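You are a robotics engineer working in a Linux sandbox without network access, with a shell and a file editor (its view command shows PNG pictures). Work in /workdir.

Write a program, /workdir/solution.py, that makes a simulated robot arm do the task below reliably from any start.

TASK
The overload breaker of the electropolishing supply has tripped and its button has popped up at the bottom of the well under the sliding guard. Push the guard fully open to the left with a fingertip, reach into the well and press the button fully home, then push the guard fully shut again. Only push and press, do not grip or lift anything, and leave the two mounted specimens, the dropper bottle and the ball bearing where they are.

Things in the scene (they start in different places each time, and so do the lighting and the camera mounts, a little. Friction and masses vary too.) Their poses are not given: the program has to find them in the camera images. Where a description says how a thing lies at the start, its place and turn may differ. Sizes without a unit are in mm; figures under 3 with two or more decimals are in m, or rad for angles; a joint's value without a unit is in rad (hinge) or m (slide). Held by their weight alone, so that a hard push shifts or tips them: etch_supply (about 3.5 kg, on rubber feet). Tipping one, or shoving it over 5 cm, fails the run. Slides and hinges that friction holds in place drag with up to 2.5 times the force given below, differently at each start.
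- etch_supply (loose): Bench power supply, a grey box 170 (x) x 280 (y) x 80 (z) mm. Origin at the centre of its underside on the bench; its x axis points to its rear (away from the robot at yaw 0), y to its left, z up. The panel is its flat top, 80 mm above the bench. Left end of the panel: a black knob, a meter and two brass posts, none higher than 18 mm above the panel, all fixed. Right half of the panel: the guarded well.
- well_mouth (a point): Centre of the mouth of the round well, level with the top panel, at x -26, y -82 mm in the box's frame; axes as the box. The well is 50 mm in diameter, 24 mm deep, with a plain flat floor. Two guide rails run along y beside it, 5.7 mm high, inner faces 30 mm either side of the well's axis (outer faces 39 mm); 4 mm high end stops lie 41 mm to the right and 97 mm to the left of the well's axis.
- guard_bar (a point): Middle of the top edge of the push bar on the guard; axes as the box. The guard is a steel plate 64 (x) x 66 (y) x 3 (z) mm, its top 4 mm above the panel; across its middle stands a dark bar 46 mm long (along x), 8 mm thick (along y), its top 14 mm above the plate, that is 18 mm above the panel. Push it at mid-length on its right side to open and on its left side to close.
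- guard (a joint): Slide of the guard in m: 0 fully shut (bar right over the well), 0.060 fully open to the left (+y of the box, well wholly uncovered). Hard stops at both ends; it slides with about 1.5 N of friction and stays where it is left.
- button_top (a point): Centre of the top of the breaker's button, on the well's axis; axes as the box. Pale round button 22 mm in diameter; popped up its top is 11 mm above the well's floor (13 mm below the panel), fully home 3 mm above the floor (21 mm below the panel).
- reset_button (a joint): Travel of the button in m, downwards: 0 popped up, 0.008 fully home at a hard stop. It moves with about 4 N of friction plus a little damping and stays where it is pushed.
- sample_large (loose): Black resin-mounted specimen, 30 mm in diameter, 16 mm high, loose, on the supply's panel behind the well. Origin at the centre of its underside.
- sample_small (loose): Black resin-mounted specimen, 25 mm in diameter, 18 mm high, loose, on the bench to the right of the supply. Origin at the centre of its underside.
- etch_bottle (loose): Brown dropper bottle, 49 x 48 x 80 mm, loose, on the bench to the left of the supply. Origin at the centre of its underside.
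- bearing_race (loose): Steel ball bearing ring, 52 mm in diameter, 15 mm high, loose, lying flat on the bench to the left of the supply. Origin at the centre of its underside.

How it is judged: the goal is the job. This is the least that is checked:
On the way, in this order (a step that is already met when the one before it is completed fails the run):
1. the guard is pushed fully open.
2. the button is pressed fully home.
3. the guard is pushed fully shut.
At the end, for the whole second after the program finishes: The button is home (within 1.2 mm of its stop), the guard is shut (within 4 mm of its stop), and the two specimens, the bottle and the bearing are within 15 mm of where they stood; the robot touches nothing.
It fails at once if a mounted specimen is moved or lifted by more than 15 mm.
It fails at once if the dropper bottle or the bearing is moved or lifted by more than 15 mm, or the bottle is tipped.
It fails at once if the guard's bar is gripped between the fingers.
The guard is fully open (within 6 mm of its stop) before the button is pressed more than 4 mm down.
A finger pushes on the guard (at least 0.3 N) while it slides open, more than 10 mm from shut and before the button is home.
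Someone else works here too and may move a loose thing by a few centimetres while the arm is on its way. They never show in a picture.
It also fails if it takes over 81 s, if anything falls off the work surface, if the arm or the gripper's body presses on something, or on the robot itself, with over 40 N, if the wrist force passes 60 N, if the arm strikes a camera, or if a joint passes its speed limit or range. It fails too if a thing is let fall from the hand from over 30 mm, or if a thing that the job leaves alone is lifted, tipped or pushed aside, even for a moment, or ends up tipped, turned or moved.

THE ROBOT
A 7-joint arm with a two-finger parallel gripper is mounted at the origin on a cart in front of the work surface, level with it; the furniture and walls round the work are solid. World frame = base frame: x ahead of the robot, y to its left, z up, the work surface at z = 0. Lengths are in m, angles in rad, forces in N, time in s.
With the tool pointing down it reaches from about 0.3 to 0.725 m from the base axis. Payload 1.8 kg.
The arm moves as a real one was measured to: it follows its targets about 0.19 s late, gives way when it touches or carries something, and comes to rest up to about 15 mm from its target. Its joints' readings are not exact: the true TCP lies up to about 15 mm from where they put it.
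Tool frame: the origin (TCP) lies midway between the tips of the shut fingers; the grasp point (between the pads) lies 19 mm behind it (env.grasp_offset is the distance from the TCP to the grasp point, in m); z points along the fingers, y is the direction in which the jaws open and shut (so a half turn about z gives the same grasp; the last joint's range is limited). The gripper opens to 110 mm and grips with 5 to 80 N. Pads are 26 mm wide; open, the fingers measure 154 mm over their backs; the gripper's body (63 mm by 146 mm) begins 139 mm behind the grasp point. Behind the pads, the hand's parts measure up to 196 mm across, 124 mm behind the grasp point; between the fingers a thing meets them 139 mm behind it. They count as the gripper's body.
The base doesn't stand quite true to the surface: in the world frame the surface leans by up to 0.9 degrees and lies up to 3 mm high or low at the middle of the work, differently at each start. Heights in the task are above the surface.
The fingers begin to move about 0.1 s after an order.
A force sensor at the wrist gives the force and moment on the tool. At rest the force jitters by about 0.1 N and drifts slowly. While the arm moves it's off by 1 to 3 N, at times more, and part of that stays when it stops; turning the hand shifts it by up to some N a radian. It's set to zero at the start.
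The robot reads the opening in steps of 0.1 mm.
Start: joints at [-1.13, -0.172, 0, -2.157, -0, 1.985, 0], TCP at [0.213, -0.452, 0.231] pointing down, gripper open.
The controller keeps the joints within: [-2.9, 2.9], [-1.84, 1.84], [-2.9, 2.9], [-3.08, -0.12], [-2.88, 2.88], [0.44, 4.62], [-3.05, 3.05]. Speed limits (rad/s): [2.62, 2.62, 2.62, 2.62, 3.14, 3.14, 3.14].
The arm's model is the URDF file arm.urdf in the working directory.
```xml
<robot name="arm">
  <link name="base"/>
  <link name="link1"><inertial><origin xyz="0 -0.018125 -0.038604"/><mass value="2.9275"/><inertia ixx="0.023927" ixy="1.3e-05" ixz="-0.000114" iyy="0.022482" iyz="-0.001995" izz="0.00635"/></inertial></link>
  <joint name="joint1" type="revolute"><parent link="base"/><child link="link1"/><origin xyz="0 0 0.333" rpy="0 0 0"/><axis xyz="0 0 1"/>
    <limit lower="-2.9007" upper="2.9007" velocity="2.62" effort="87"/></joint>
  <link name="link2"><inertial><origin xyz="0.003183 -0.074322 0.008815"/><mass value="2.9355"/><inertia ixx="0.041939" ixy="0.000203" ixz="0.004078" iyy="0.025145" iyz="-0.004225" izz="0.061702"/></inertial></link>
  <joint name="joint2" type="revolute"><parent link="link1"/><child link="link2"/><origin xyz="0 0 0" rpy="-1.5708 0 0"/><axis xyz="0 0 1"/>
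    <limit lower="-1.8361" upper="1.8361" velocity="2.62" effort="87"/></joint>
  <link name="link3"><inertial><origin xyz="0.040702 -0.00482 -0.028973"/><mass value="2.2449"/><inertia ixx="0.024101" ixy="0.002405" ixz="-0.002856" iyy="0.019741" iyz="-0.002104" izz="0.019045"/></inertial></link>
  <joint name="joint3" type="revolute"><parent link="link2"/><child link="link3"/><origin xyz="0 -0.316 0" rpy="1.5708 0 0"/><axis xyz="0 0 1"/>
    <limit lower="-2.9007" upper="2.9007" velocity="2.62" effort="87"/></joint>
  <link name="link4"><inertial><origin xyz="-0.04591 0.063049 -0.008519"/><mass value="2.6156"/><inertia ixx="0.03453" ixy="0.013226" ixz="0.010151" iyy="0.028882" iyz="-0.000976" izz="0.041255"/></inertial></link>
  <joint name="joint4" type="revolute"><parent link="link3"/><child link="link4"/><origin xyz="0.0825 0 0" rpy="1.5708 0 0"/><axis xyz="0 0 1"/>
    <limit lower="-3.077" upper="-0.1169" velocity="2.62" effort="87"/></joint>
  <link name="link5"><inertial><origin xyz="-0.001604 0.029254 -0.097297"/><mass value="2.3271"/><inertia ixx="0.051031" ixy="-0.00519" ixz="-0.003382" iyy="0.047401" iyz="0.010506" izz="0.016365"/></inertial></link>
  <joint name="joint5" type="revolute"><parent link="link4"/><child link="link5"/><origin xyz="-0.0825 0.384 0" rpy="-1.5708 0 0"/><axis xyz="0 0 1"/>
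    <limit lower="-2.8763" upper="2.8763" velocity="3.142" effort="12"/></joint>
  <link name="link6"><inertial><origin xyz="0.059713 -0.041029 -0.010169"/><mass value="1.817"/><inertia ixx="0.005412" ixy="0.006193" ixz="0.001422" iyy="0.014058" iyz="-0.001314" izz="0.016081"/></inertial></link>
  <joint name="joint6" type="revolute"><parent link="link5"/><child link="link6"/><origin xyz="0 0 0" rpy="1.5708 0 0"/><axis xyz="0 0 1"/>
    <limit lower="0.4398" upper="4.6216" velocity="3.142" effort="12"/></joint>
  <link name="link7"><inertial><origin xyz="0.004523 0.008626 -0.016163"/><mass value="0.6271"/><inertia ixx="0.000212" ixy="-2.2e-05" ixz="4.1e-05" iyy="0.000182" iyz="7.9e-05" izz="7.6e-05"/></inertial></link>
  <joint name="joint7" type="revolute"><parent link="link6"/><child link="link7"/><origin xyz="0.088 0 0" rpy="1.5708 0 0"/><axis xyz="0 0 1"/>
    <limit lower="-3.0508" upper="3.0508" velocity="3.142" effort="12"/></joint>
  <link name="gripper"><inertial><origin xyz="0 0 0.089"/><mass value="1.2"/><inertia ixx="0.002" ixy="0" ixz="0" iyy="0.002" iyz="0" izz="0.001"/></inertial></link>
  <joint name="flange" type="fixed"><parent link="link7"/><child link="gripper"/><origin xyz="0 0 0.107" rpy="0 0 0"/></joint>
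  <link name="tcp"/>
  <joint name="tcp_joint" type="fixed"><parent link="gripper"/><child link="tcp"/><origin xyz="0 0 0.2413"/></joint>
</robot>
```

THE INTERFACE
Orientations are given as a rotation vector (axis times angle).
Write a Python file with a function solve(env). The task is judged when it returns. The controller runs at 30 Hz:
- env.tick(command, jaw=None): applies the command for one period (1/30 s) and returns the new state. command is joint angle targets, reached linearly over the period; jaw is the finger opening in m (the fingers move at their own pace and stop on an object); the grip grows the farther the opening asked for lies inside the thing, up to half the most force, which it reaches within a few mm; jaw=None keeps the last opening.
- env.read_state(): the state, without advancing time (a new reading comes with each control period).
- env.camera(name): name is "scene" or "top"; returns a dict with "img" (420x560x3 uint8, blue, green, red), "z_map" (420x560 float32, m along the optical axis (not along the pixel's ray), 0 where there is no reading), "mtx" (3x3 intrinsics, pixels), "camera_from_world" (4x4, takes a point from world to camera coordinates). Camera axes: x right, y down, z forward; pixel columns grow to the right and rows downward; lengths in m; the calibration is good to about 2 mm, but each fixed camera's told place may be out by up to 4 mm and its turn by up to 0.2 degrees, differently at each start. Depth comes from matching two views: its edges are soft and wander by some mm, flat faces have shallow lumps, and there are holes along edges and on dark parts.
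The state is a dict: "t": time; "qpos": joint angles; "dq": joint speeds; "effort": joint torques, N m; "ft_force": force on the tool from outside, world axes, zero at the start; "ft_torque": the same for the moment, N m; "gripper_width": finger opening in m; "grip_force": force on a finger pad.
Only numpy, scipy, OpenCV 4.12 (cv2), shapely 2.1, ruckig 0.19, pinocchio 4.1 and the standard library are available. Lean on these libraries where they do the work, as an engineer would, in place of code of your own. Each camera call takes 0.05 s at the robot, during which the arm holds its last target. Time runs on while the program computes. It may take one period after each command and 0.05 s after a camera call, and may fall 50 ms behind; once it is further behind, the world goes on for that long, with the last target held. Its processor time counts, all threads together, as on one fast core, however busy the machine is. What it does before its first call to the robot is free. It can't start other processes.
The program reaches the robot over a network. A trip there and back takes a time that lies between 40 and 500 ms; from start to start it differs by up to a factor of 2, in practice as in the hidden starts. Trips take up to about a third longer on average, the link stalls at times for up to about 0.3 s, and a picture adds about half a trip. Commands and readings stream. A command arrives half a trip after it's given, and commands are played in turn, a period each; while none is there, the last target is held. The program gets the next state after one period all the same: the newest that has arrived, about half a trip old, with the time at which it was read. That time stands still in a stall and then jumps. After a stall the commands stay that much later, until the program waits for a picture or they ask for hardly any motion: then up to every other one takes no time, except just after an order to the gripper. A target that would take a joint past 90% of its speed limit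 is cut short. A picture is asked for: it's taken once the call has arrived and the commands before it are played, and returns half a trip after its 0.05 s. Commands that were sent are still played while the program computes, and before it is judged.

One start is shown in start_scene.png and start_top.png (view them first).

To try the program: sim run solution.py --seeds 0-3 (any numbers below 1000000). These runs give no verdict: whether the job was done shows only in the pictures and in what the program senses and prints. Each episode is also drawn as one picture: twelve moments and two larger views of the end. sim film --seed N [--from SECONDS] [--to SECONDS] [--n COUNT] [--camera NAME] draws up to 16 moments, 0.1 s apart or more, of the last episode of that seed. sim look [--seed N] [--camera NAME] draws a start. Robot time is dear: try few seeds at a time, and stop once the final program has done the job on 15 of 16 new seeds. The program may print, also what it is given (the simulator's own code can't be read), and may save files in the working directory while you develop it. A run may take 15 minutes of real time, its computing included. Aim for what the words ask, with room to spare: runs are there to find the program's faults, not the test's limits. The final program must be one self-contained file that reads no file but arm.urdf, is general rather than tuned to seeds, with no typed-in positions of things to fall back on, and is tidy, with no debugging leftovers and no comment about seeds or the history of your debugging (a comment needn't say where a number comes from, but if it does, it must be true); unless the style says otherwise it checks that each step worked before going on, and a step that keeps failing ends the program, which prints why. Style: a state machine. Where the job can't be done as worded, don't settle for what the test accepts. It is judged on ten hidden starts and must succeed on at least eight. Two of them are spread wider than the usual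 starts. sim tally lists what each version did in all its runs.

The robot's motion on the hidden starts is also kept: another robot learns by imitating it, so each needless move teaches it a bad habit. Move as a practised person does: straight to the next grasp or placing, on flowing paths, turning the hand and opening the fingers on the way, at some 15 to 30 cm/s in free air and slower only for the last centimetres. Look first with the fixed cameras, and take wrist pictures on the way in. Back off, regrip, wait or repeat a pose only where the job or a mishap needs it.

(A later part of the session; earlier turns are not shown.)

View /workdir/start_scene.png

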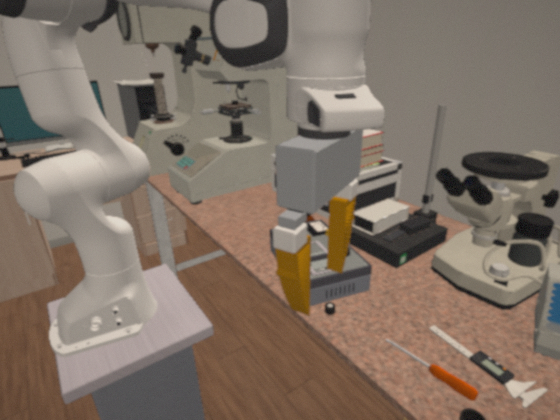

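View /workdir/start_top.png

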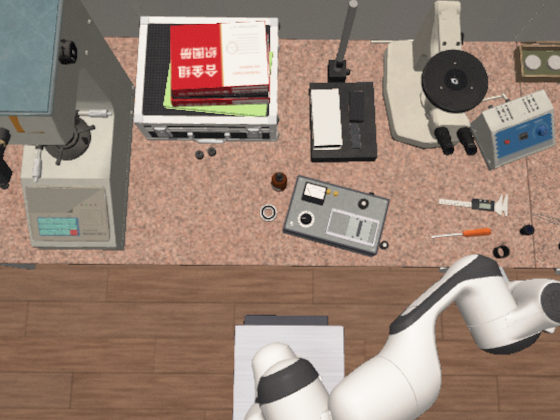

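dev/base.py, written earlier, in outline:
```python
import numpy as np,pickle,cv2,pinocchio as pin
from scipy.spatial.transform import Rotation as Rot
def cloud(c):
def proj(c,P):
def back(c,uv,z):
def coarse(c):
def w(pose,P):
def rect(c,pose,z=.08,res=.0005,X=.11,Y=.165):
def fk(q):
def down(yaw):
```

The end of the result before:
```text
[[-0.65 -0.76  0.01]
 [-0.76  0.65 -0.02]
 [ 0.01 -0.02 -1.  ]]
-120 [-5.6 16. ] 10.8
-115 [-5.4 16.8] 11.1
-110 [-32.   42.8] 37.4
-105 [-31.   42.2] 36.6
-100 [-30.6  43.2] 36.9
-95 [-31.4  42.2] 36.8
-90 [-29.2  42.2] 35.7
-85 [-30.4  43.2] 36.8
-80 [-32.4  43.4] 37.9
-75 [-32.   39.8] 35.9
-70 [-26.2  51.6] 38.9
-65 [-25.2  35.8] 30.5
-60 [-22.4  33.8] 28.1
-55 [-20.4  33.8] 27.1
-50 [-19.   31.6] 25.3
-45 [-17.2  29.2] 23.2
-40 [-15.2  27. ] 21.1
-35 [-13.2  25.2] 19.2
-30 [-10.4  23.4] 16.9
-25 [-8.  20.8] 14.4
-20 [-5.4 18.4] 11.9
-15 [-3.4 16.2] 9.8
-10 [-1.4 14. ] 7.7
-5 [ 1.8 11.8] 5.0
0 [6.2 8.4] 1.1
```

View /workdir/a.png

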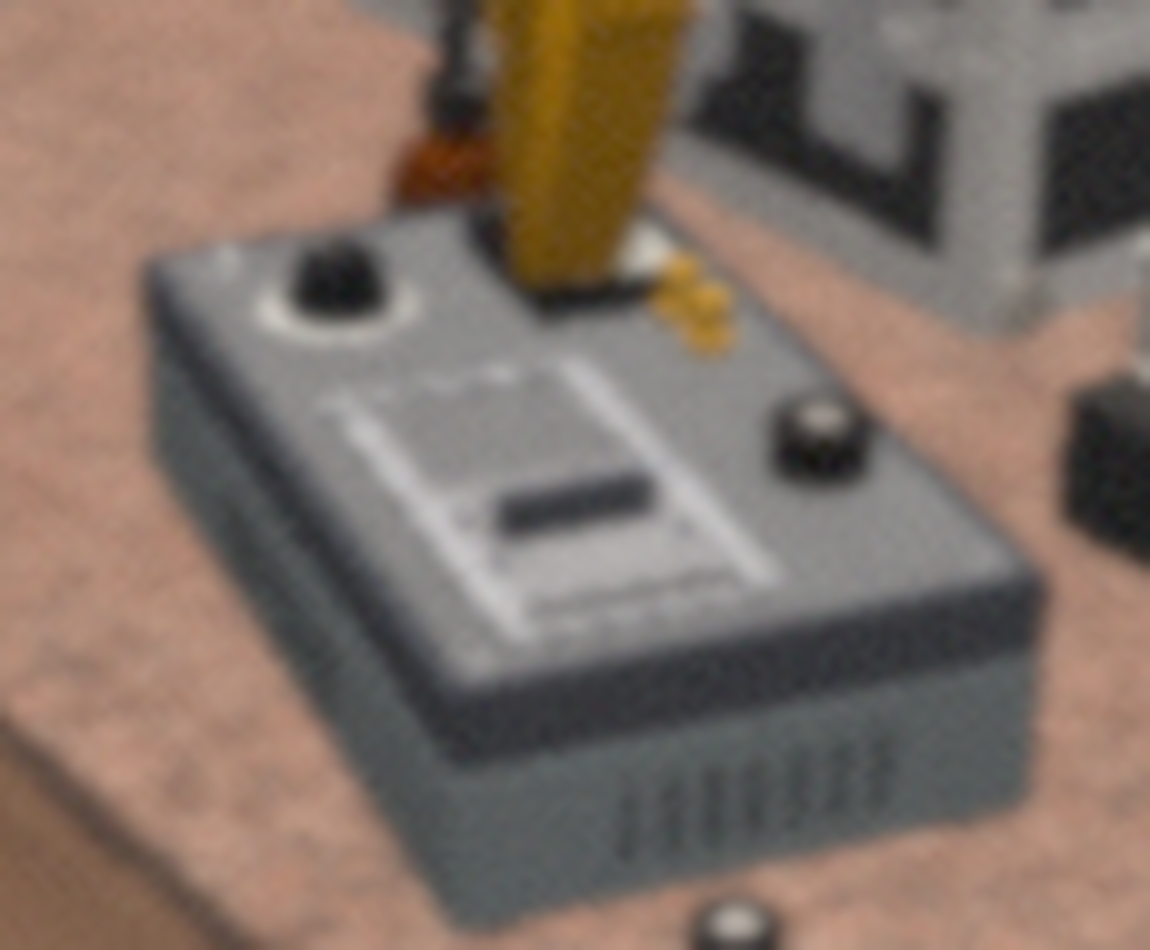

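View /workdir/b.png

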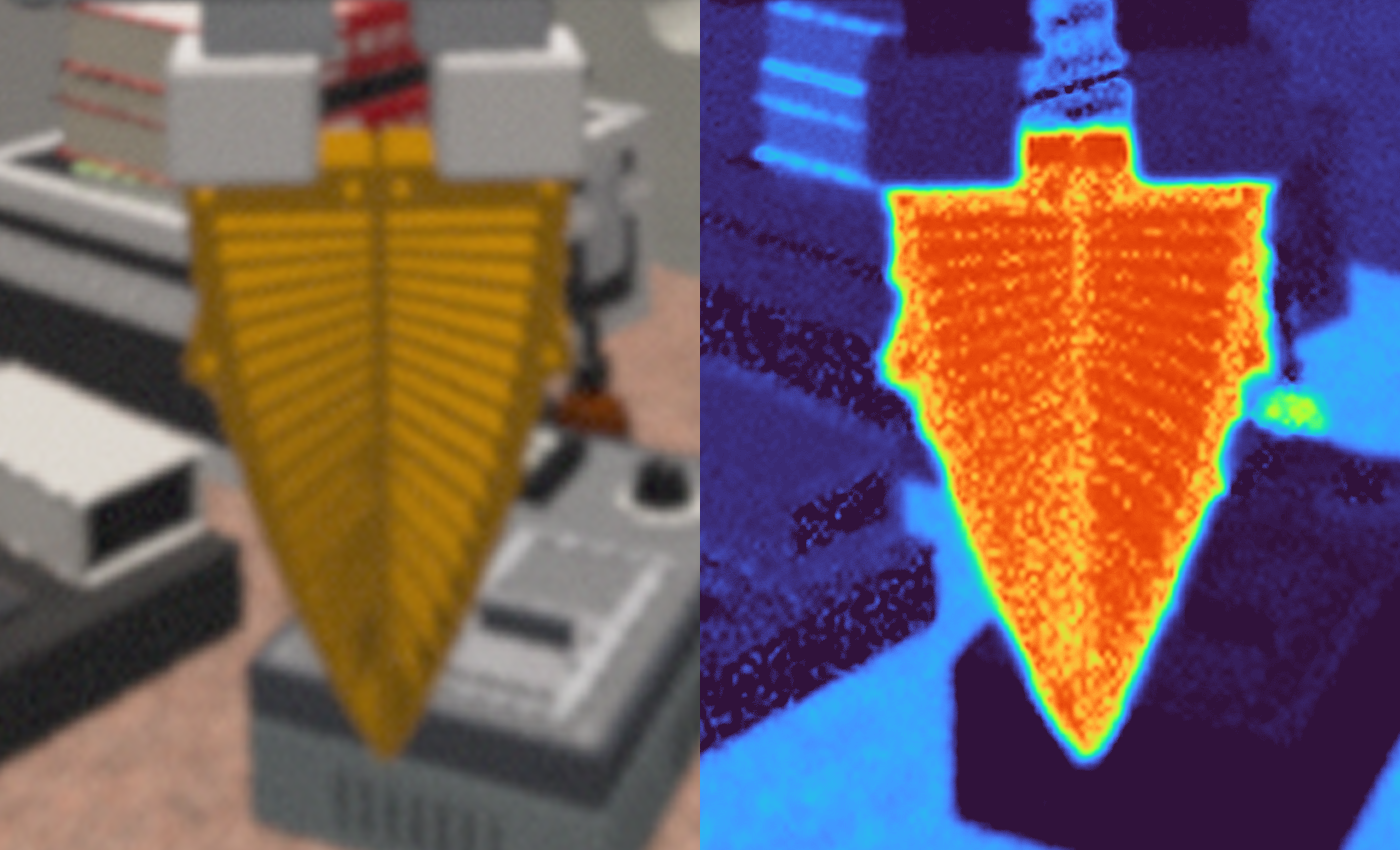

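```bash
cd /workdir; cat > dev/calib.py <<'E'
from base import *
from scipy.optimize import least_squares
import time
def rc(x0,x1,y0,y1):return np.array([[x0,y0],[x1,y0],[x1,y1],[x0,y1]],float)
def disc(x,y,r):a=np.arange(12)*np.pi/6;return np.c_[x+r*np.cos(a),y+r*np.sin(a)]
N=dict(ins=1.5,zb=4,zl=58,rim=3,dx=-38,dy=81,dr=25,kr=15,kh=16,m0=12,m1=68,m2=44,m3=109,mh=12,f0=29,fi=3,s0=-127,s1=16,sw=4)
def parts(g,ins,zb,zl,rim,dx,dy,dr,kr,kh,m0,m1,m2,m3,mh,f0,fi,s0,s1,sw):
    return [(rc(-85+ins,85-ins,-140+ins,140-ins),zb,zl,1,1),(rc(-85,85,-140,140),zl,80,3,2),(rc(-85+rim,85-rim,-140+rim,140-rim),80,80,4,4),
    (disc(dx,dy,dr),80,80.5,5,5),(rc(m0,m1,m2,m3),80,80+mh,6,6),(rc(f0,m1-fi,m2+fi,m3-fi),80+mh,80+mh,5,5),(disc(dx,dy,kr),80,80+kh,6,6),
    (rc(4,13,s0,s1),80,85.7,7,8),(rc(-56,4,s1-sw,s1),80,84,7,8),(rc(-56,4,-115+g,-49+g),81,84,9,8),(rc(-56,4,s0,s0+sw),80,84,7,8),(rc(-65,-56,s0,s1),80,85.7,7,8),
    (rc(-49,-3,-86+g,-78+g),84,98,10,11)]
G=np.array([140,85,55,80,135,220,35,200,120,160,85,60.],np.float32)
def render(c,x,n,roi,S=4):
    u0,v0,W,H=roi;im=np.zeros((H*S,W*S),np.uint8)
    for poly,z0,z1,t,s in parts(x[3],*n):
        f=lambda z:np.round(((proj(c,w((x[0]/1e3,x[1]/1e3,x[2]/100),np.c_[poly,np.full(len(poly),z)]/1e3))-[u0,v0]+.5)*S-.5)*16).astype(np.int32)
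        a,b=f(z0),f(z1)
        cv2.fillConvexPoly(im,cv2.convexHull(np.r_[a,b]),s,8,4);cv2.fillConvexPoly(im,b,t,8,4)
    return im
def sm(a,roi,sig):return cv2.GaussianBlur(cv2.resize(a,roi[2:],interpolation=cv2.INTER_AREA),(0,0),sig)
def yel(img):
    f=img.astype(np.float32);return (np.minimum(f[...,2],f[...,1]*1.4)-f[...,0])/(f.sum(-1)+30)
V=[]
top,pose,pics,log=pickle.load(open('data/e6.pkl','rb'))
L=[(pickle.load(open(f'data/cap{k}.pkl','rb'))['top0'],None,.5) for k in range(6)]+[(p[0],pose,.9) for p in pics[3:]]
n=np.array(list(N.values()),float)
for c,p,sig in L:
    p=p or coarse(c);x=np.array([p[0]*1e3-4,p[1]*1e3,p[2]*100,6.])
    uv=proj(c,w(p,np.array([[a,b,z] for a in(-.1,.1) for b in(-.155,.155) for z in(0,.1)])));lo=uv.min(0).astype(int);hi=uv.max(0).astype(int)
    roi=(*map(int,lo),*map(int,hi-lo));im=c['img'][lo[1]:hi[1],lo[0]:hi[0]]
    V.append(dict(c=c,x=x,roi=roi,g=cv2.cvtColor(im,cv2.COLOR_BGR2GRAY).astype(np.float32),m=cv2.dilate((yel(im)>.25).astype(np.uint8),np.ones((5,5)))==0,G=G.copy(),sig=sig))
def res(v,x,n):return (sm(v['G'][render(v['c'],x,n,v['roi'])],v['roi'],v['sig'])-v['g'])[v['mm']]
def gn(f,x,h,it):
    for _ in range(it):
        r=f(x);J=np.stack([(f(x+d)-f(x-d))/2/h for d in np.eye(len(x))*h],1);W=1/(1+(r/20)**2)
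        x=x-np.linalg.solve(J.T@(J*W[:,None])+np.eye(len(x))*10,J.T@(W*r))*1.3
    return x
for it in range(6):
    for v in V:
        lab=render(v['c'],v['x'],n,v['roi']);v['mm']=v['m']&(cv2.dilate(sm((lab>0).astype(np.float32),v['roi'],.5),np.ones((3,3)))>.5)
        if it:
            A=np.stack([sm((lab==k).astype(np.float32),v['roi'],v['sig'])[v['mm']] for k in range(12)],1);r=res(v,v['x'],n);W=1/(1+(r/20)**2)
            v['G']=np.linalg.solve(A.T@(A*W[:,None])+np.eye(12)*.5,A.T@(W*v['g'][v['mm']])+.5*G).astype(np.float32)
        v['x']=gn(lambda x:res(v,x,n),v['x'],.7,8 if it==0 else 3)
    if it:n=gn(lambda n:np.concatenate([res(v,v['x'],n) for v in V]),n,.7,2)
print(dict(zip(N,n.round(1).tolist())))
A=[]
for v in V:
    print(v['x'].round(1),v['G'].astype(int),res(v,v['x'],n).std().round(1))
for v in V[:2]+V[6:8]:
    r=sm(v['G'][render(v['c'],v['x'],n,v['roi'])],v['roi'],v['sig'])
    A.append(np.vstack([cv2.resize(np.clip(i,0,255).astype(np.uint8),(480,380),interpolation=cv2.INTER_CUBIC) for i in(v['g'],r,128+2*(v['g']-r))]))
cv2.imwrite('a.png',np.hstack(A))
E
time python dev/calib.py
```

View /workdir/a.png

```text
{'ins': 1.1, 'zb': 7.2, 'zl': 58.8, 'rim': 6.3, 'dx': -38.1, 'dy': 81.6, 'dr': 24.8, 'kr': 15.7, 'kh': 12.3, 'm0': 13.4, 'm1': 67.3, 'm2': 45.5, 'm3': 109.6, 'mh': 12.2, 'f0': 29.2, 'fi': 3.6, 's0': -125.0, 's1': 16.6, 'sw': 3.7}
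[523.  177.6  27.   10.5] [165  63  41  91 148 232  36 211 100 183 101  94] 13.3
[ 4.656e+02 -3.170e+01  5.200e+00  4.000e-01] [168  88  37  84 189 245  68 232 158 206  97 130] 16.6
[ 4.593e+02 -8.840e+01 -2.920e+01  1.000e-01] [157  82  50  89 167 241  41 241 137 202  99 118] 14.8
[479.4 -29.2 -24.6   4.4] [162  73  43  84 153 230  42 220 107 196  96 107] 14.2
[510.8  50.3 -13.2   7.5] [154  58  33  75 145 223  55 206 116 174  87  77] 14.1
[508.5 -81.1 -25.3  10.1] [151  67  41  82 158 235  46 217 122 170  88 113] 14.5
[473.2 -29.3 -25.2   5.7] [149  86  55  96 137 205  47 193 133 174 143  66] 12.6
[473.1 -29.5 -25.2   5.9] [149  86  55  95 136 211  42 193 132 175 142  66] 12.6
[473.2 -29.4 -25.2   5.8] [149  86  55  95 136 210  42 192 132 174 140  66] 12.6

real	0m25.492s
user	0m33.862s
sys	0m0.684s
```

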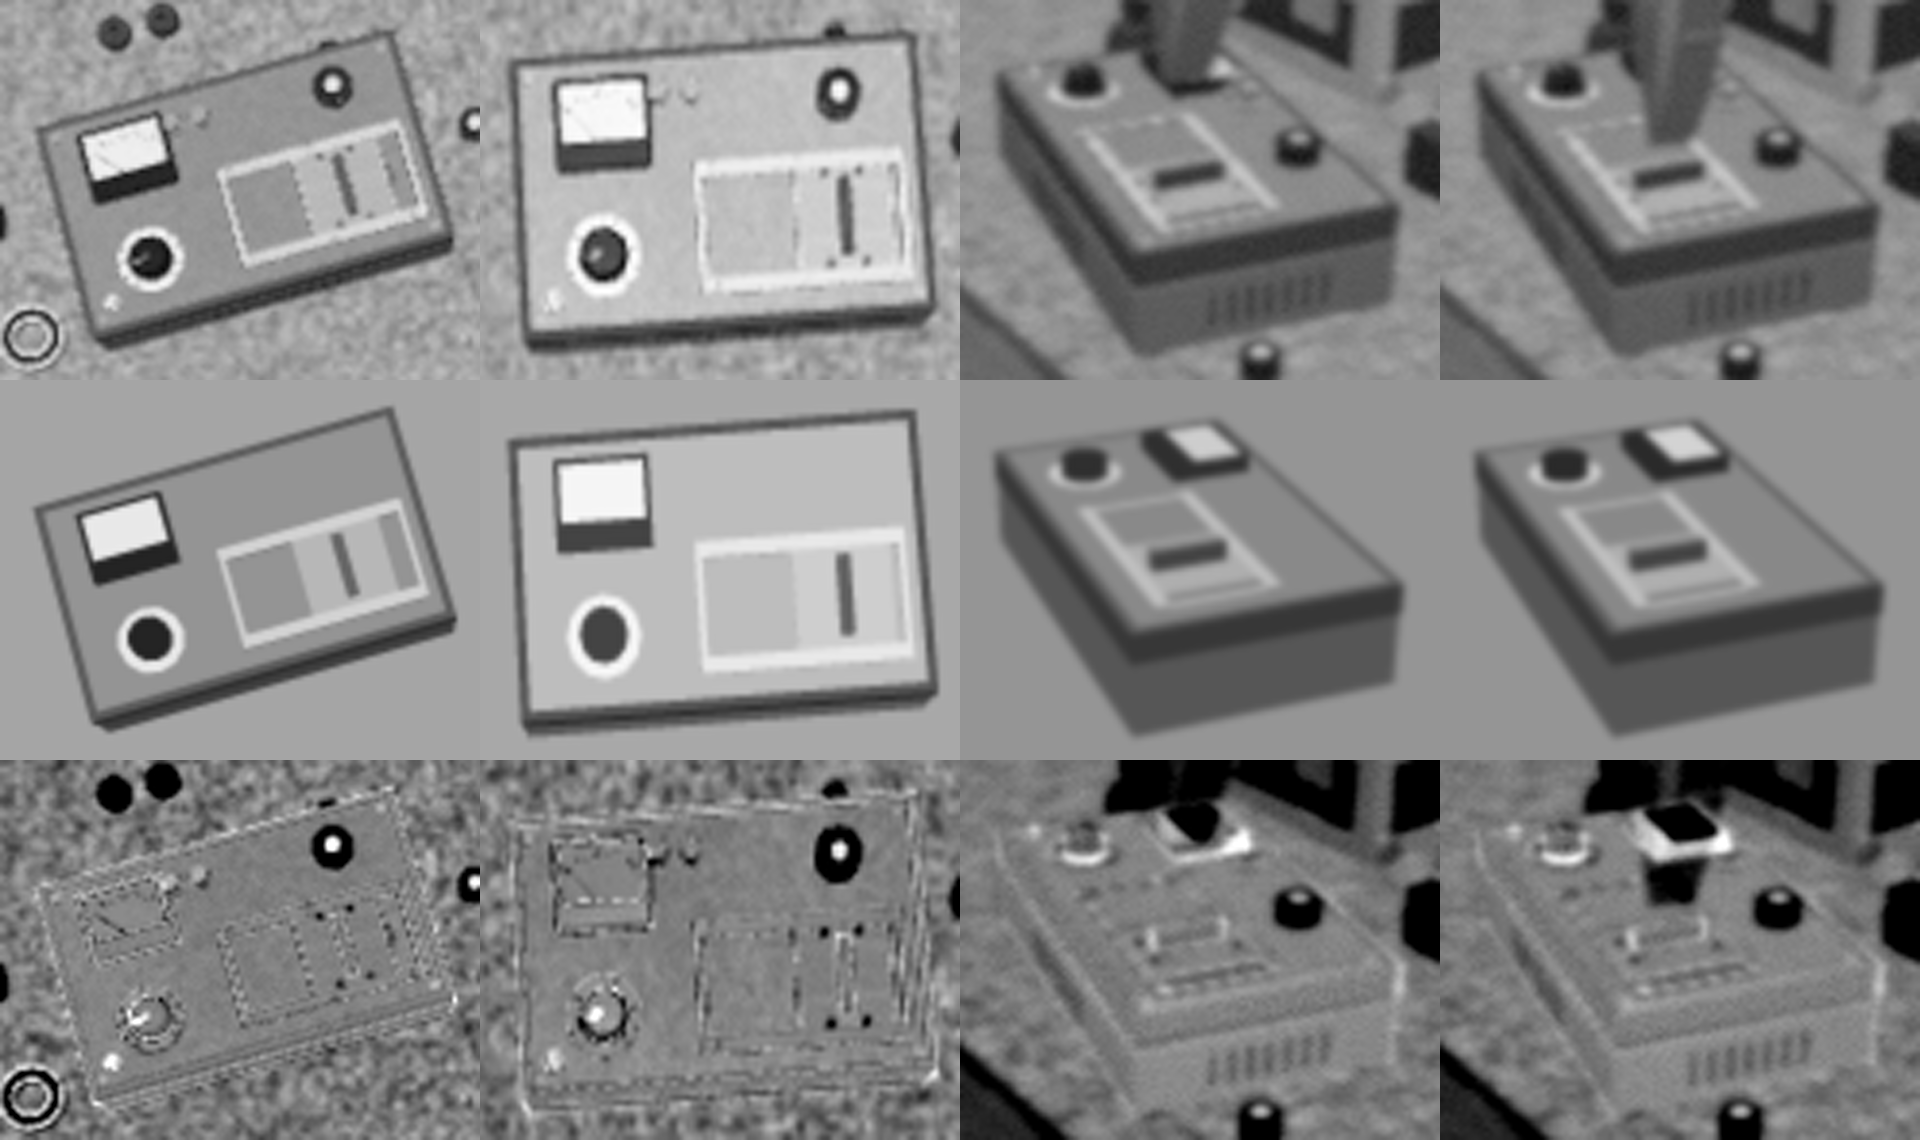

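```bash
cd /workdir; cat > solution.py <<'E'
"""Reset the supply's breaker: slide the guard open, press the button, slide the guard shut.

The top camera finds the supply. With the shut fingers hovering over it, the scene camera
sees fingers and supply in one picture, which cancels the errors of the camera's mount and of
the joint readings. Every push then runs until the wrist feels the hard stop.

"Panel" coordinates have their origin at the well's mouth and the supply's axes.
"""
from collections import deque

import cv2
import numpy as np
import pinocchio as pin
from scipy.ndimage import convolve1d
from scipy.spatial import ConvexHull

cv2.setNumThreads(1)

MM = 1e-3
DT = 1 / 30
X, Y, Z = np.eye(3)

# The supply
WELL = np.array([-26, -82, 80]) * MM    # the well's mouth in the supply's frame
PLATE_Z = 4 * MM
BAR_Z = 18 * MM
BAR_HALF = 4 * MM
GUARD_TRAVEL = 60 * MM
BUTTON_UP_Z = -13 * MM
BUTTON_HOME_Z = -21 * MM

# The shut fingers are a wedge: half its thickness at several heights above the tip
WEDGE_HEIGHT = np.array([0, 10, 45, 60, 80, 110]) * MM
WEDGE_HALF = np.array([2.5, 7.5, 23.2, 28.5, 34, 37]) * MM
WEDGE_HALF_WIDTH = 13 * MM

# Motion
HOVER_Z = 50 * MM       # tip height for pictures
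CROSS_Z = 34 * MM       # tip height when crossing the bar
PUSH_Z = 9 * MM         # tip height when pushing the bar
STANDOFF = 21 * MM      # from the bar's middle to where the tip comes down
FAST, NEAR, PUSH, FEEL = 0.27, 0.15, 0.06, 0.02     # m/s
TOUCH_FORCE = 2.5
STOP_FORCE = 7.0        # the guard drags with at most 3.75 N
HOME_FORCE = 15.0       # the button drags with at most 10 N
BUMP_FORCE = 14.0
MAX_TRIES = 3
TIME_LIMIT = 68.0


class StepFailed(Exception):
    """A step did not have the effect it should have."""


def turn(yaw):
    return pin.exp3(yaw * Z)


# ---------------------------------------------------------------- vision

class View:
    """One picture with its calibration."""

    def __init__(self, shot):
        self.depth = shot["z_map"]
        self.K = shot["mtx"]
        self.R = shot["camera_from_world"][:3, :3]
        self.eye = -self.R.T @ shot["camera_from_world"][:3, 3]
        colour = shot["img"].astype(np.float32)
        self.grey = cv2.cvtColor(colour, cv2.COLOR_BGR2GRAY)
        blue, green, red = cv2.split(colour)
        chroma = (np.minimum(red, 1.4 * green) - blue) / (red + green + blue + 30)
        self.yellow = np.clip((chroma - 0.14) / 0.26, 0, 1)

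    def project(self, points):
        p = (points - self.eye) @ (self.K @ self.R).T
        return p[..., :2] / p[..., 2:]

    def rays(self, pixels):
        """World directions through the pixels, scaled to unit depth."""
        p = np.concatenate([pixels, np.ones_like(pixels[..., :1])], axis=-1)
        return p @ np.linalg.inv(self.K @ self.R).T

    def on_level(self, pixels, z):
        rays = self.rays(pixels)
        return self.eye + rays * (z - self.eye[2]) / rays[..., 2:]

    def points(self, mask):
        """Rays and depths of the masked pixels that have a reading."""
        v, u = np.nonzero(mask & (self.depth > 0))
        return self.rays(np.c_[u, v].astype(float)), self.depth[v, u]


class Window:
    """The part of a view round some world points, in which models are drawn and matched."""
    SUPER = 3

    def __init__(self, view, points, margin):
        self.view = view
        pixels = view.project(points)
        limit = view.grey.shape[::-1]
        self.lo = np.clip(pixels.min(0) - margin, 0, limit).astype(int)
        self.hi = np.clip(pixels.max(0) + margin, 0, limit).astype(int)
        self.size = tuple(int(n) for n in self.hi - self.lo)
        if min(self.size) < 12:
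            raise StepFailed("the target is outside the picture")

    def crop(self, image, margin=0):
        if margin:
            image = cv2.copyMakeBorder(image, *[margin] * 4, cv2.BORDER_REPLICATE)
        return image[self.lo[1]:self.hi[1] + 2 * margin, self.lo[0]:self.hi[0] + 2 * margin]

    def uncrop(self, mask):
        full = np.zeros(self.view.grey.shape, bool)
        self.crop(full)[:] = mask
        return full

    def draw(self, solids):
        """Oversampled label image of (world points, label) convex solids, far ones first."""
        canvas = np.zeros((self.size[1] * self.SUPER, self.size[0] * self.SUPER), np.uint8)
        for points, label in solids:
            pixels = (self.view.project(points) - self.lo + 0.5) * self.SUPER - 0.5
            hull = cv2.convexHull(np.rint(pixels * 16).astype(np.int32))
            cv2.fillConvexPoly(canvas, hull, label, shift=4)
        return canvas

    def soften(self, canvas):
        small = cv2.resize(canvas.astype(np.float32), self.size, interpolation=cv2.INTER_AREA)
        return cv2.GaussianBlur(small, (5, 5), 0.8)

    def match(self, image, template, mask, reach):
        """Best correlation of the template within reach pixels, and the shift that gives it."""
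        scores = cv2.matchTemplate(self.crop(image, reach), template, cv2.TM_CCOEFF_NORMED,
                                   mask=mask.astype(np.float32))
        _, best, _, where = cv2.minMaxLoc(np.nan_to_num(scores, posinf=0, neginf=0))
        return best, np.array(where) - reach


def grow(mask, pixels):
    """Dilate a mask, or erode it if pixels is negative."""
    operation = cv2.dilate if pixels > 0 else cv2.erode
    return operation(mask.astype(np.uint8), np.ones((2 * abs(pixels) + 1,) * 2)) > 0


def refine(residual, x, steps, scale, rounds):
    """Robust Gauss-Newton with one Jacobian, taken over steps wide enough for drawn images."""
    jac = np.stack([(residual(x + d) - residual(x - d)) / 2 for d in np.diag(steps)], axis=1)
    for _ in range(rounds):
        r = residual(x)
        weighted = jac.T / (1 + (r / scale) ** 2)
        x = x - steps * np.linalg.solve(weighted @ jac + 0.01 * scale ** 2 * np.eye(len(x)),
                                        weighted @ r)
    return x


def block(x0, x1, y0, y1):
    return np.array([[x0, y0], [x1, y0], [x1, y1], [x0, y1]], float)


def disc(x, y, radius):
    angle = np.arange(12) * np.pi / 6
    return np.c_[x + radius * np.cos(angle), y + radius * np.sin(angle)]


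def prism(outline, z0, z1):
    """Corners, in panel coordinates, of an outline given in mm in the supply's frame."""
    return np.vstack([np.c_[outline, np.full(len(outline), z)] for z in (z1, z0)]) * MM - WELL


# How the supply looks: materials, their usual grey levels, and the parts in drawing order as
# (corners, material of the top, material of the sides, whether it slides with the guard).
BENCH, BODY, LID, RIM, PANEL, WHITE, BLACK, RAIL, EDGE, PLATE, BAR_TOP, BAR_SIDE = range(12)
GREYS = np.array([150, 80, 50, 90, 145, 220, 42, 205, 125, 180, 100, 66], np.float32)
PARTS = [
    (prism(block(-84, 84, -139, 139), 7, 59), BODY, BODY, False),
    (prism(block(-85, 85, -140, 140), 59, 80), RIM, LID, False),
    (prism(block(-78.7, 78.7, -133.7, 133.7), 80, 80), PANEL, PANEL, False),
    (prism(disc(-38, 81.5, 25), 80, 80.5), WHITE, WHITE, False),
    (prism(block(13.5, 67.5, 45.5, 109.5), 80, 92), BLACK, BLACK, False),
    (prism(block(29, 64, 49, 106), 92, 92), WHITE, WHITE, False),
    (prism(disc(-38, 81.5, 15), 81, 94), BLACK, BLACK, False),
    (prism(block(4, 13, -125, 17), 80, 85.7), RAIL, EDGE, False),
    (prism(block(-56, 4, 13, 17), 80, 84), RAIL, EDGE, False),
    (prism(block(-56, 4, -115, -49), 81, 84), PLATE, EDGE, True),
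    (prism(block(-56, 4, -125, -121), 80, 84), RAIL, EDGE, False),
    (prism(block(-65, -56, -125, 17), 80, 85.7), RAIL, EDGE, False),
    (prism(block(-48.5, -3.5, -85.5, -78.5), 84, 98), BAR_TOP, BAR_SIDE, True),
]
ENVELOPE = prism(block(-85, 85, -140, 140), 0, 95)
# Corners of the shut fingers in the tool frame
WEDGE = np.array([[sx * WEDGE_HALF_WIDTH, sy * half, -height] for sx in (-1, 1) for sy in (-1, 1)
                  for height, half in zip(WEDGE_HEIGHT, WEDGE_HALF)])


def place(pose, points):
    """Panel coordinates to world. A pose is (well x, well y, yaw, guard travel)."""
    return points @ turn(pose[2]).T + [pose[0], pose[1], WELL[2]]


def draw_supply(window, pose):
    rotation, origin = turn(pose[2]).T, np.array([pose[0], pose[1], WELL[2]])
    solids = []
    for corners, top, side, slides in PARTS:
        points = (corners + slides * pose[3] * Y) @ rotation + origin
        if side != top:
            solids.append((points, side))
        solids.append((points if side == top else points[:len(points) // 2], top))
    return window.draw(solids)


def spot_supply(view):
    """Rough pose of the supply: the blob of its height and size in the top depth map."""
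    v, u = np.indices(view.depth.shape)
    cloud = view.eye + view.rays(np.dstack([u, v]).astype(float)) * view.depth[..., None]
    height = cloud[..., 2]
    near = (view.depth > 0) & (np.hypot(cloud[..., 0], cloud[..., 1]) < 0.9) & (cloud[..., 0] > 0.2)
    height = height - np.median(height[near & (abs(height) < 0.03)])
    blobs = grow(grow(grow(near & (height > 0.055) & (height < 0.115), 1), -6), 5)
    found = []
    for outline in cv2.findContours(blobs.astype(np.uint8), cv2.RETR_EXTERNAL,
                                    cv2.CHAIN_APPROX_SIMPLE)[0]:
        flat = view.on_level(outline[:, 0].astype(float), WELL[2])[:, :2]
        centre, (short, long), angle = cv2.minAreaRect(flat.astype(np.float32))
        if short > long:
            short, long, angle = long, short, angle + 90
        found.append((abs(short - 0.17) + abs(long - 0.28), centre, (angle + 90) % 180 - 90))
    if not found or min(found)[0] > 0.1:
        raise StepFailed("nothing of the supply's size is on the bench")
    _, centre, angle = min(found)
    yaw = np.radians(angle)
    return np.r_[centre + (turn(yaw) @ WELL)[:2], yaw, 0.0]


def search_supply(view, guess, reach, turns):
    """The best match to the supply's look among shifts and turns of a guess, and its score."""
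    window = Window(view, place(guess, ENVELOPE), 6)
    found = []
    for change in turns:
        pose = guess + [0, 0, change, 0]
        middle = place(guess, -WELL * [1, 1, 0])
        pose[:2] += (middle - place(pose, -WELL * [1, 1, 0]))[:2]
        labels = draw_supply(window, pose)
        score, shift = window.match(view.grey, window.soften(GREYS[labels]),
                                    window.soften(labels > 0) > 0.2, reach)
        pose[:2] += (view.on_level(view.project(middle) + shift, WELL[2]) - middle)[:2]
        found.append((score, pose))
    return max(found, key=lambda item: item[0])


def fit_supply(view, pose):
    """Refine the pose and guard travel by drawing the supply and comparing with the picture."""
    window = Window(view, place(pose, ENVELOPE), 5)
    labels = draw_supply(window, pose)
    used = (window.soften(labels > 0) > 0.1) & ~grow(window.crop(view.yellow) > 0.5, 2)
    seen = window.crop(view.grey)[used]

    def drawn(p, greys):
        return window.soften(greys[draw_supply(window, p)])[used]

    usual = GREYS * np.median(seen / drawn(pose, GREYS))
    travels = [np.r_[pose[:3], travel] for travel in np.linspace(0, GUARD_TRAVEL, 9)]
    pose = min(travels, key=lambda p: np.abs(drawn(p, usual) - seen).sum())
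    steps = np.array([1.5 * MM, 1.5 * MM, 0.012, 2 * MM])
    pose = refine(lambda p: drawn(p, usual) - seen, pose, steps, 30, 5)

    # Second pass, with each material's grey level as it is in this light
    labels = draw_supply(window, pose)
    cover = np.stack([window.soften(labels == k)[used] for k in range(len(GREYS))], axis=1)
    weighted = cover.T / (1 + ((cover @ usual - seen) / 30) ** 2)
    greys = np.linalg.solve(weighted @ cover + np.eye(len(GREYS)), weighted @ seen + usual)
    pose = refine(lambda p: drawn(p, greys) - seen, pose, steps, 20, 4)
    if np.corrcoef(drawn(pose, greys), seen)[0, 1] < 0.8:
        raise StepFailed("the picture does not match the supply")
    return pose


def panel_depth_error(view, pose):
    """How much deeper the depth map puts the flat of the panel than the pose does."""
    window = Window(view, place(pose, ENVELOPE), 5)
    flat = grow(np.isin(cv2.resize(draw_supply(window, pose), window.size,
                                   interpolation=cv2.INTER_NEAREST), (PANEL, RAIL, EDGE, PLATE)), -2)
    rays, depth = view.points(window.uncrop(flat) & ~grow(view.yellow > 0.5, 4))
    if len(depth) < 50:
        raise StepFailed("too little depth on the panel")
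    return np.median(depth - (WELL[2] + 1 * MM - view.eye[2]) / rays[:, 2])


def fit_fingers(view, tcp, rotation, depth_error):
    """From where the joint readings put the fingertips to where the picture shows them."""
    wedge = WEDGE @ rotation.T + tcp
    window = Window(view, wedge[WEDGE[:, 2] > -0.09], 5)
    ray = view.rays(view.project(tcp))
    per_pixel = view.R[:2] * (view.R[2] @ (tcp - view.eye)) / view.K[0, 0]

    def drawn(shift):
        return window.soften(window.draw([(wedge + shift @ per_pixel, 1)]))

    score, shift = window.match(view.yellow, drawn(np.zeros(2)), np.ones(window.size[::-1]), 14)
    if score < 0.7:
        raise StepFailed("the fingers are not to be seen")
    wedge = wedge + shift @ per_pixel
    window = Window(view, wedge[WEDGE[:, 2] > -0.07], 4)
    seen = window.crop(view.yellow)
    fine = refine(lambda s: (drawn(s) - seen).ravel(), np.zeros(2), np.full(2, 0.5), 0.3, 5)
    wedge = wedge + fine @ per_pixel

    # Along the line of sight: the depth map against rays cast on the wedge
    window = Window(view, wedge[WEDGE[:, 2] > -0.09], 0)
    rays, depth = view.points(window.uncrop(grow(drawn(-fine * 0) > 0.5, -3)))
    if len(depth) < 15:
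        raise StepFailed("too little depth on the fingers")
    faces = ConvexHull(wedge).equations
    slope = rays @ faces[:, :3].T
    hits = -(faces[:, :3] @ view.eye + faces[:, 3]) / np.minimum(slope, -1e-9)
    along = np.median(depth - np.where(slope < 0, hits, 0).max(axis=1)) - depth_error
    return (shift + fine) @ per_pixel + along * ray


# ---------------------------------------------------------------- motion

class Arm:
    """Streams smooth tool-down paths and keeps the newest readings."""
    FREE_JOINTS = [0, 1, 3, 4, 5, 6]

    def __init__(self, env):
        self.env = env
        self.model = pin.buildModelFromUrdf("arm.urdf")
        self.data = self.model.createData()
        self.frame = self.model.getFrameId("tcp")
        self.take(env.read_state())
        self.q = np.array(self.state["qpos"])
        self.target = self.tcp.copy()
        self.yaw = np.arctan2(self.rotation[1, 0], self.rotation[0, 0])
        self.force_zero = np.zeros(3)

    def forward(self, q):
        pin.framesForwardKinematics(self.model, self.data, q)
        pose = self.data.oMf[self.frame]
        return pose.translation.copy(), pose.rotation.copy()

    def jacobian(self, q):
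        return pin.computeFrameJacobian(self.model, self.data, q, self.frame,
                                        pin.LOCAL_WORLD_ALIGNED)

    def take(self, state):
        self.state = state
        q = np.array(state["qpos"])
        self.tcp, self.rotation = self.forward(q)
        self.velocity = self.jacobian(q)[:3] @ state["dq"]

    @property
    def force(self):
        return self.state["ft_force"] - self.force_zero

    def step(self, target, yaw):
        """Command one period, with the fingers shut."""
        self.target, self.yaw = target, yaw
        wanted = turn(yaw) @ np.diag([1.0, -1.0, -1.0])
        for _ in range(3):
            position, rotation = self.forward(self.q)
            error = np.r_[target - position, pin.log3(wanted @ rotation.T)]
            jac = self.jacobian(self.q)[:, self.FREE_JOINTS]
            self.q[self.FREE_JOINTS] += jac.T @ np.linalg.solve(jac @ jac.T + 1e-4 * np.eye(6), error)
        self.q = np.clip(self.q, self.model.lowerPositionLimit + 0.05,
                         self.model.upperPositionLimit - 0.05)
        self.take(self.env.tick(self.q.copy(), jaw=0.0))

    def follow(self, legs, yaw=None, until=None, blend=0.33):
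        """Run through (point, speed) legs with blended corners. True if until() stopped it."""
        points = np.array([self.target] + [point for point, _ in legs])
        lengths = np.linalg.norm(np.diff(points, axis=0), axis=1)
        times = np.r_[0, np.cumsum(lengths / [speed for _, speed in legs] + 1e-6)]
        kernel = np.hanning(2 * int(blend / DT / 2) + 3)[1:-1]
        clock = np.arange(-blend / 2 + DT, times[-1] + blend / 2 + DT, DT)
        path = np.stack([np.interp(clock, times, axis) for axis in points.T], axis=1)
        path = convolve1d(path, kernel / kernel.sum(), axis=0, mode="nearest")
        ease = (1 - np.cos(np.linspace(0, np.pi, len(path)))) / 2
        yaws = self.yaw + ease * (0 if yaw is None else yaw - self.yaw)
        for point, angle in zip(path, yaws):
            self.step(point, angle)
            if until and until():
                return True
        return self.settle(until) if until else False

    def settle(self, until=None):
        """Hold the target until the arm has caught up. True if until() came true first."""
        start = self.state["t"]
        while self.state["t"] < start + 1.5:
            self.step(self.target, self.yaw)
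            if until and until():
                return True
            if self.state["t"] > start + 0.3 and np.linalg.norm(self.velocity) < 0.008:
                break
        return False

    def look(self, camera):
        view = View(self.env.camera(camera))
        self.take(self.env.read_state())
        return view


# ---------------------------------------------------------------- the job

class Job:
    """The state machine: each state is a method that returns the next state."""

    def __init__(self, env):
        self.arm = Arm(env)
        self.seen = None        # the supply's pose in the last picture
        self.origin = None      # the TCP reading with the fingertips at the well's mouth
        self.axes = None
        self.guard = 0.0
        self.pressed = False

    def run(self):
        state, failures = self.find, {}
        while state:
            if self.arm.state["t"] > TIME_LIMIT:
                return self.give_up("out of time")
            try:
                state = state()
            except StepFailed as failure:
                name = state.__name__
                failures[name] = failures.get(name, 0) + 1
                print(f"{name}: {failure}")
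                if failures[name] >= MAX_TRIES:
                    return self.give_up(f"{name} failed {MAX_TRIES} times")
                state = self.find if self.seen is None else self.recover
        print("Done: the button is home and the guard is shut.")

    def give_up(self, reason):
        if self.origin is not None:
            self.rise()
        print(f"Giving up: {reason}.")

    def at(self, y, z):
        return self.origin + self.axes @ [0, y, z]

    @property
    def tip(self):
        return (self.arm.tcp - self.origin) @ self.axes

    @property
    def force(self):
        return self.arm.force @ self.axes

    def adopt(self, pose, offset):
        self.seen, self.guard = pose, float(np.clip(pose[3], 0, GUARD_TRAVEL))
        self.origin, self.axes = place(pose, np.zeros(3)) - offset, turn(pose[2])

    def rise(self):
        self.arm.follow([(self.arm.tcp + max(HOVER_Z - self.tip[2], 0) * Z, NEAR)])
        self.arm.settle()

    def find(self):
        view = self.arm.look("top")
        _, pose = search_supply(view, spot_supply(view), 6, [0.0])
        self.adopt(fit_supply(view, pose), np.zeros(3))
        return self.approach

    def approach(self):
        hover = self.at(self.guard - STANDOFF, HOVER_Z)
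        self.arm.follow([(hover, FAST)], yaw=self.seen[2], blend=0.7)
        self.arm.settle()
        return self.align

    def align(self):
        view = self.arm.look("scene")
        self.arm.force_zero = np.array(self.arm.state["ft_force"])
        _, pose = search_supply(view, self.seen, 24, np.linspace(-0.2, 0.2, 5))
        pose = fit_supply(view, pose)
        self.adopt(pose, fit_fingers(view, self.arm.tcp, self.arm.rotation,
                                     panel_depth_error(view, pose)))
        return self.land

    def recover(self):
        raise StepFailed("todo")

    def land(self):
        y = self.guard - STANDOFF
        legs = [(self.at(y, CROSS_Z), NEAR), (self.at(y, PLATE_Z + 8 * MM), PUSH),
                (self.at(y, PLATE_Z - 15 * MM), FEEL)]
        if not self.arm.follow(legs, yaw=self.seen[2], until=lambda: self.force[2] > TOUCH_FORCE):
            raise StepFailed("no plate")
        print("land", (self.tip / MM).round(1))
        self.origin = self.origin + (self.tip[2] - PLATE_Z) * Z
        return self.open_guard

    def push(self, legs, sign, stop):
        end = stop - sign * (BAR_HALF + np.interp(BAR_Z - PUSH_Z, WEDGE_HEIGHT, WEDGE_HALF))
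        legs = legs + [(self.at(end, PUSH_Z), PUSH), (self.at(end + sign * 22 * MM, PUSH_Z), FEEL)]
        hit = self.arm.follow(legs, until=lambda: -sign * self.force[1] > STOP_FORCE)
        bar = self.tip[1] + sign * (BAR_HALF + np.interp(BAR_Z - self.tip[2], WEDGE_HEIGHT, WEDGE_HALF))
        print("push", hit, (self.tip / MM).round(1), round(bar / MM, 1))

    def open_guard(self):
        self.push([(self.at(self.guard - STANDOFF + 3 * MM, PUSH_Z), PUSH)], 1, GUARD_TRAVEL)
        return self.press

    def press(self):
        legs = [(self.at(35 * MM, 14 * MM), NEAR), (self.at(0, 16 * MM), NEAR),
                (self.at(0, BUTTON_UP_Z), PUSH), (self.at(0, BUTTON_HOME_Z - 28 * MM), FEEL)]
        hit = self.arm.follow(legs, until=lambda: self.force[2] > HOME_FORCE)
        print("press", hit, (self.tip / MM).round(1))
        return self.shut_guard

    def shut_guard(self):
        y = GUARD_TRAVEL + STANDOFF
        self.push([(self.at(0, CROSS_Z), NEAR), (self.at(y, CROSS_Z), NEAR), (self.at(y, PUSH_Z), PUSH)], -1, 0)
        return self.leave

    def leave(self):
        self.arm.follow([(self.at(22 * MM, 14 * MM), NEAR), (self.at(25 * MM, HOVER_Z), NEAR)])
        self.arm.settle()
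        view = self.arm.look("scene")
        print("end", fit_supply(view, self.seen), self.seen)
        return None


def solve(env):
    Job(env).run()
E
cat > dev/t1.py <<'E'
import sys;sys.path.insert(0,'.')
from solution import *
import pickle,time
np.set_printoptions(suppress=True,precision=4)
top,pose,pics,log=pickle.load(open('data/e6.pkl','rb'))
import base
for c in [pickle.load(open(f'data/cap{k}.pkl','rb'))['top0'] for k in range(6)]+[top]:
    t=time.time();v=View(c);s,p=search_supply(v,spot_supply(v),6,[0.]);t1=time.time();p=fit_supply(v,p);print(s,p,t1-t,time.time()-t1)
for a,b,st in pics[3:]:
  for d in ([0,0,0,0],[.03,-.04,.15,0]):
    t=time.time();v=View(a);s,q=search_supply(v,p+d,24,np.linspace(-.2,.2,5));t1=time.time();q=fit_supply(v,q);t2=time.time()
    e=panel_depth_error(v,q);o=fit_fingers(v,*base.fk(st['qpos']),e);print(round(s,2),q,round(e,4),o,np.round([t1-t,t2-t1,time.time()-t2],3))
E
OMP_NUM_THREADS=1 python dev/t1.py
```

```text
0.8903247714042664 [0.5197 0.0915 0.2682 0.0102] 0.09142136573791504 0.06969666481018066
0.8595532774925232 [ 0.4439 -0.1149  0.0511  0.0001] 0.09225749969482422 0.04469037055969238
0.9145312309265137 [ 0.4106 -0.1594 -0.293   0.0002] 0.043862104415893555 0.04880571365356445
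0.8962661027908325 [ 0.4343 -0.1027 -0.2452  0.0047] 0.041083574295043945 0.046509742736816406
0.8679347038269043 [ 0.4741 -0.0277 -0.1327  0.0075] 0.04211592674255371 0.04553723335266113
0.8826199173927307 [ 0.4628 -0.1542 -0.2529  0.0101] 0.04151177406311035 0.05183243751525879
0.8962661027908325 [ 0.4343 -0.1027 -0.2452  0.0047] 0.043387413024902344 0.051779985427856445
0.85 [ 0.4275 -0.1023 -0.2517  0.005 ] 0.0091 [-0.0124  0.0051  0.0024] [0.041 0.046 0.009]
0.84 [ 0.4275 -0.102  -0.2537  0.0046] 0.0091 [-0.0124  0.0051  0.0024] [0.039 0.046 0.012]
0.81 [ 0.4273 -0.1025 -0.2518  0.0051] 0.0074 [-0.0103  0.0042  0.0051] [0.036 0.048 0.01 ]
0.78 [ 0.4274 -0.1023 -0.254   0.0047] 0.0074 [-0.0103  0.0042  0.005 ] [0.043 0.047 0.009]
0.85 [ 0.4273 -0.1025 -0.2518  0.0052] 0.0083 [-0.0079  0.0077  0.0037] [0.038 0.044 0.009]
0.82 [ 0.4274 -0.1023 -0.2542  0.0048] 0.0083 [-0.0079  0.0077  0.0037] [0.039 0.044 0.009]
```

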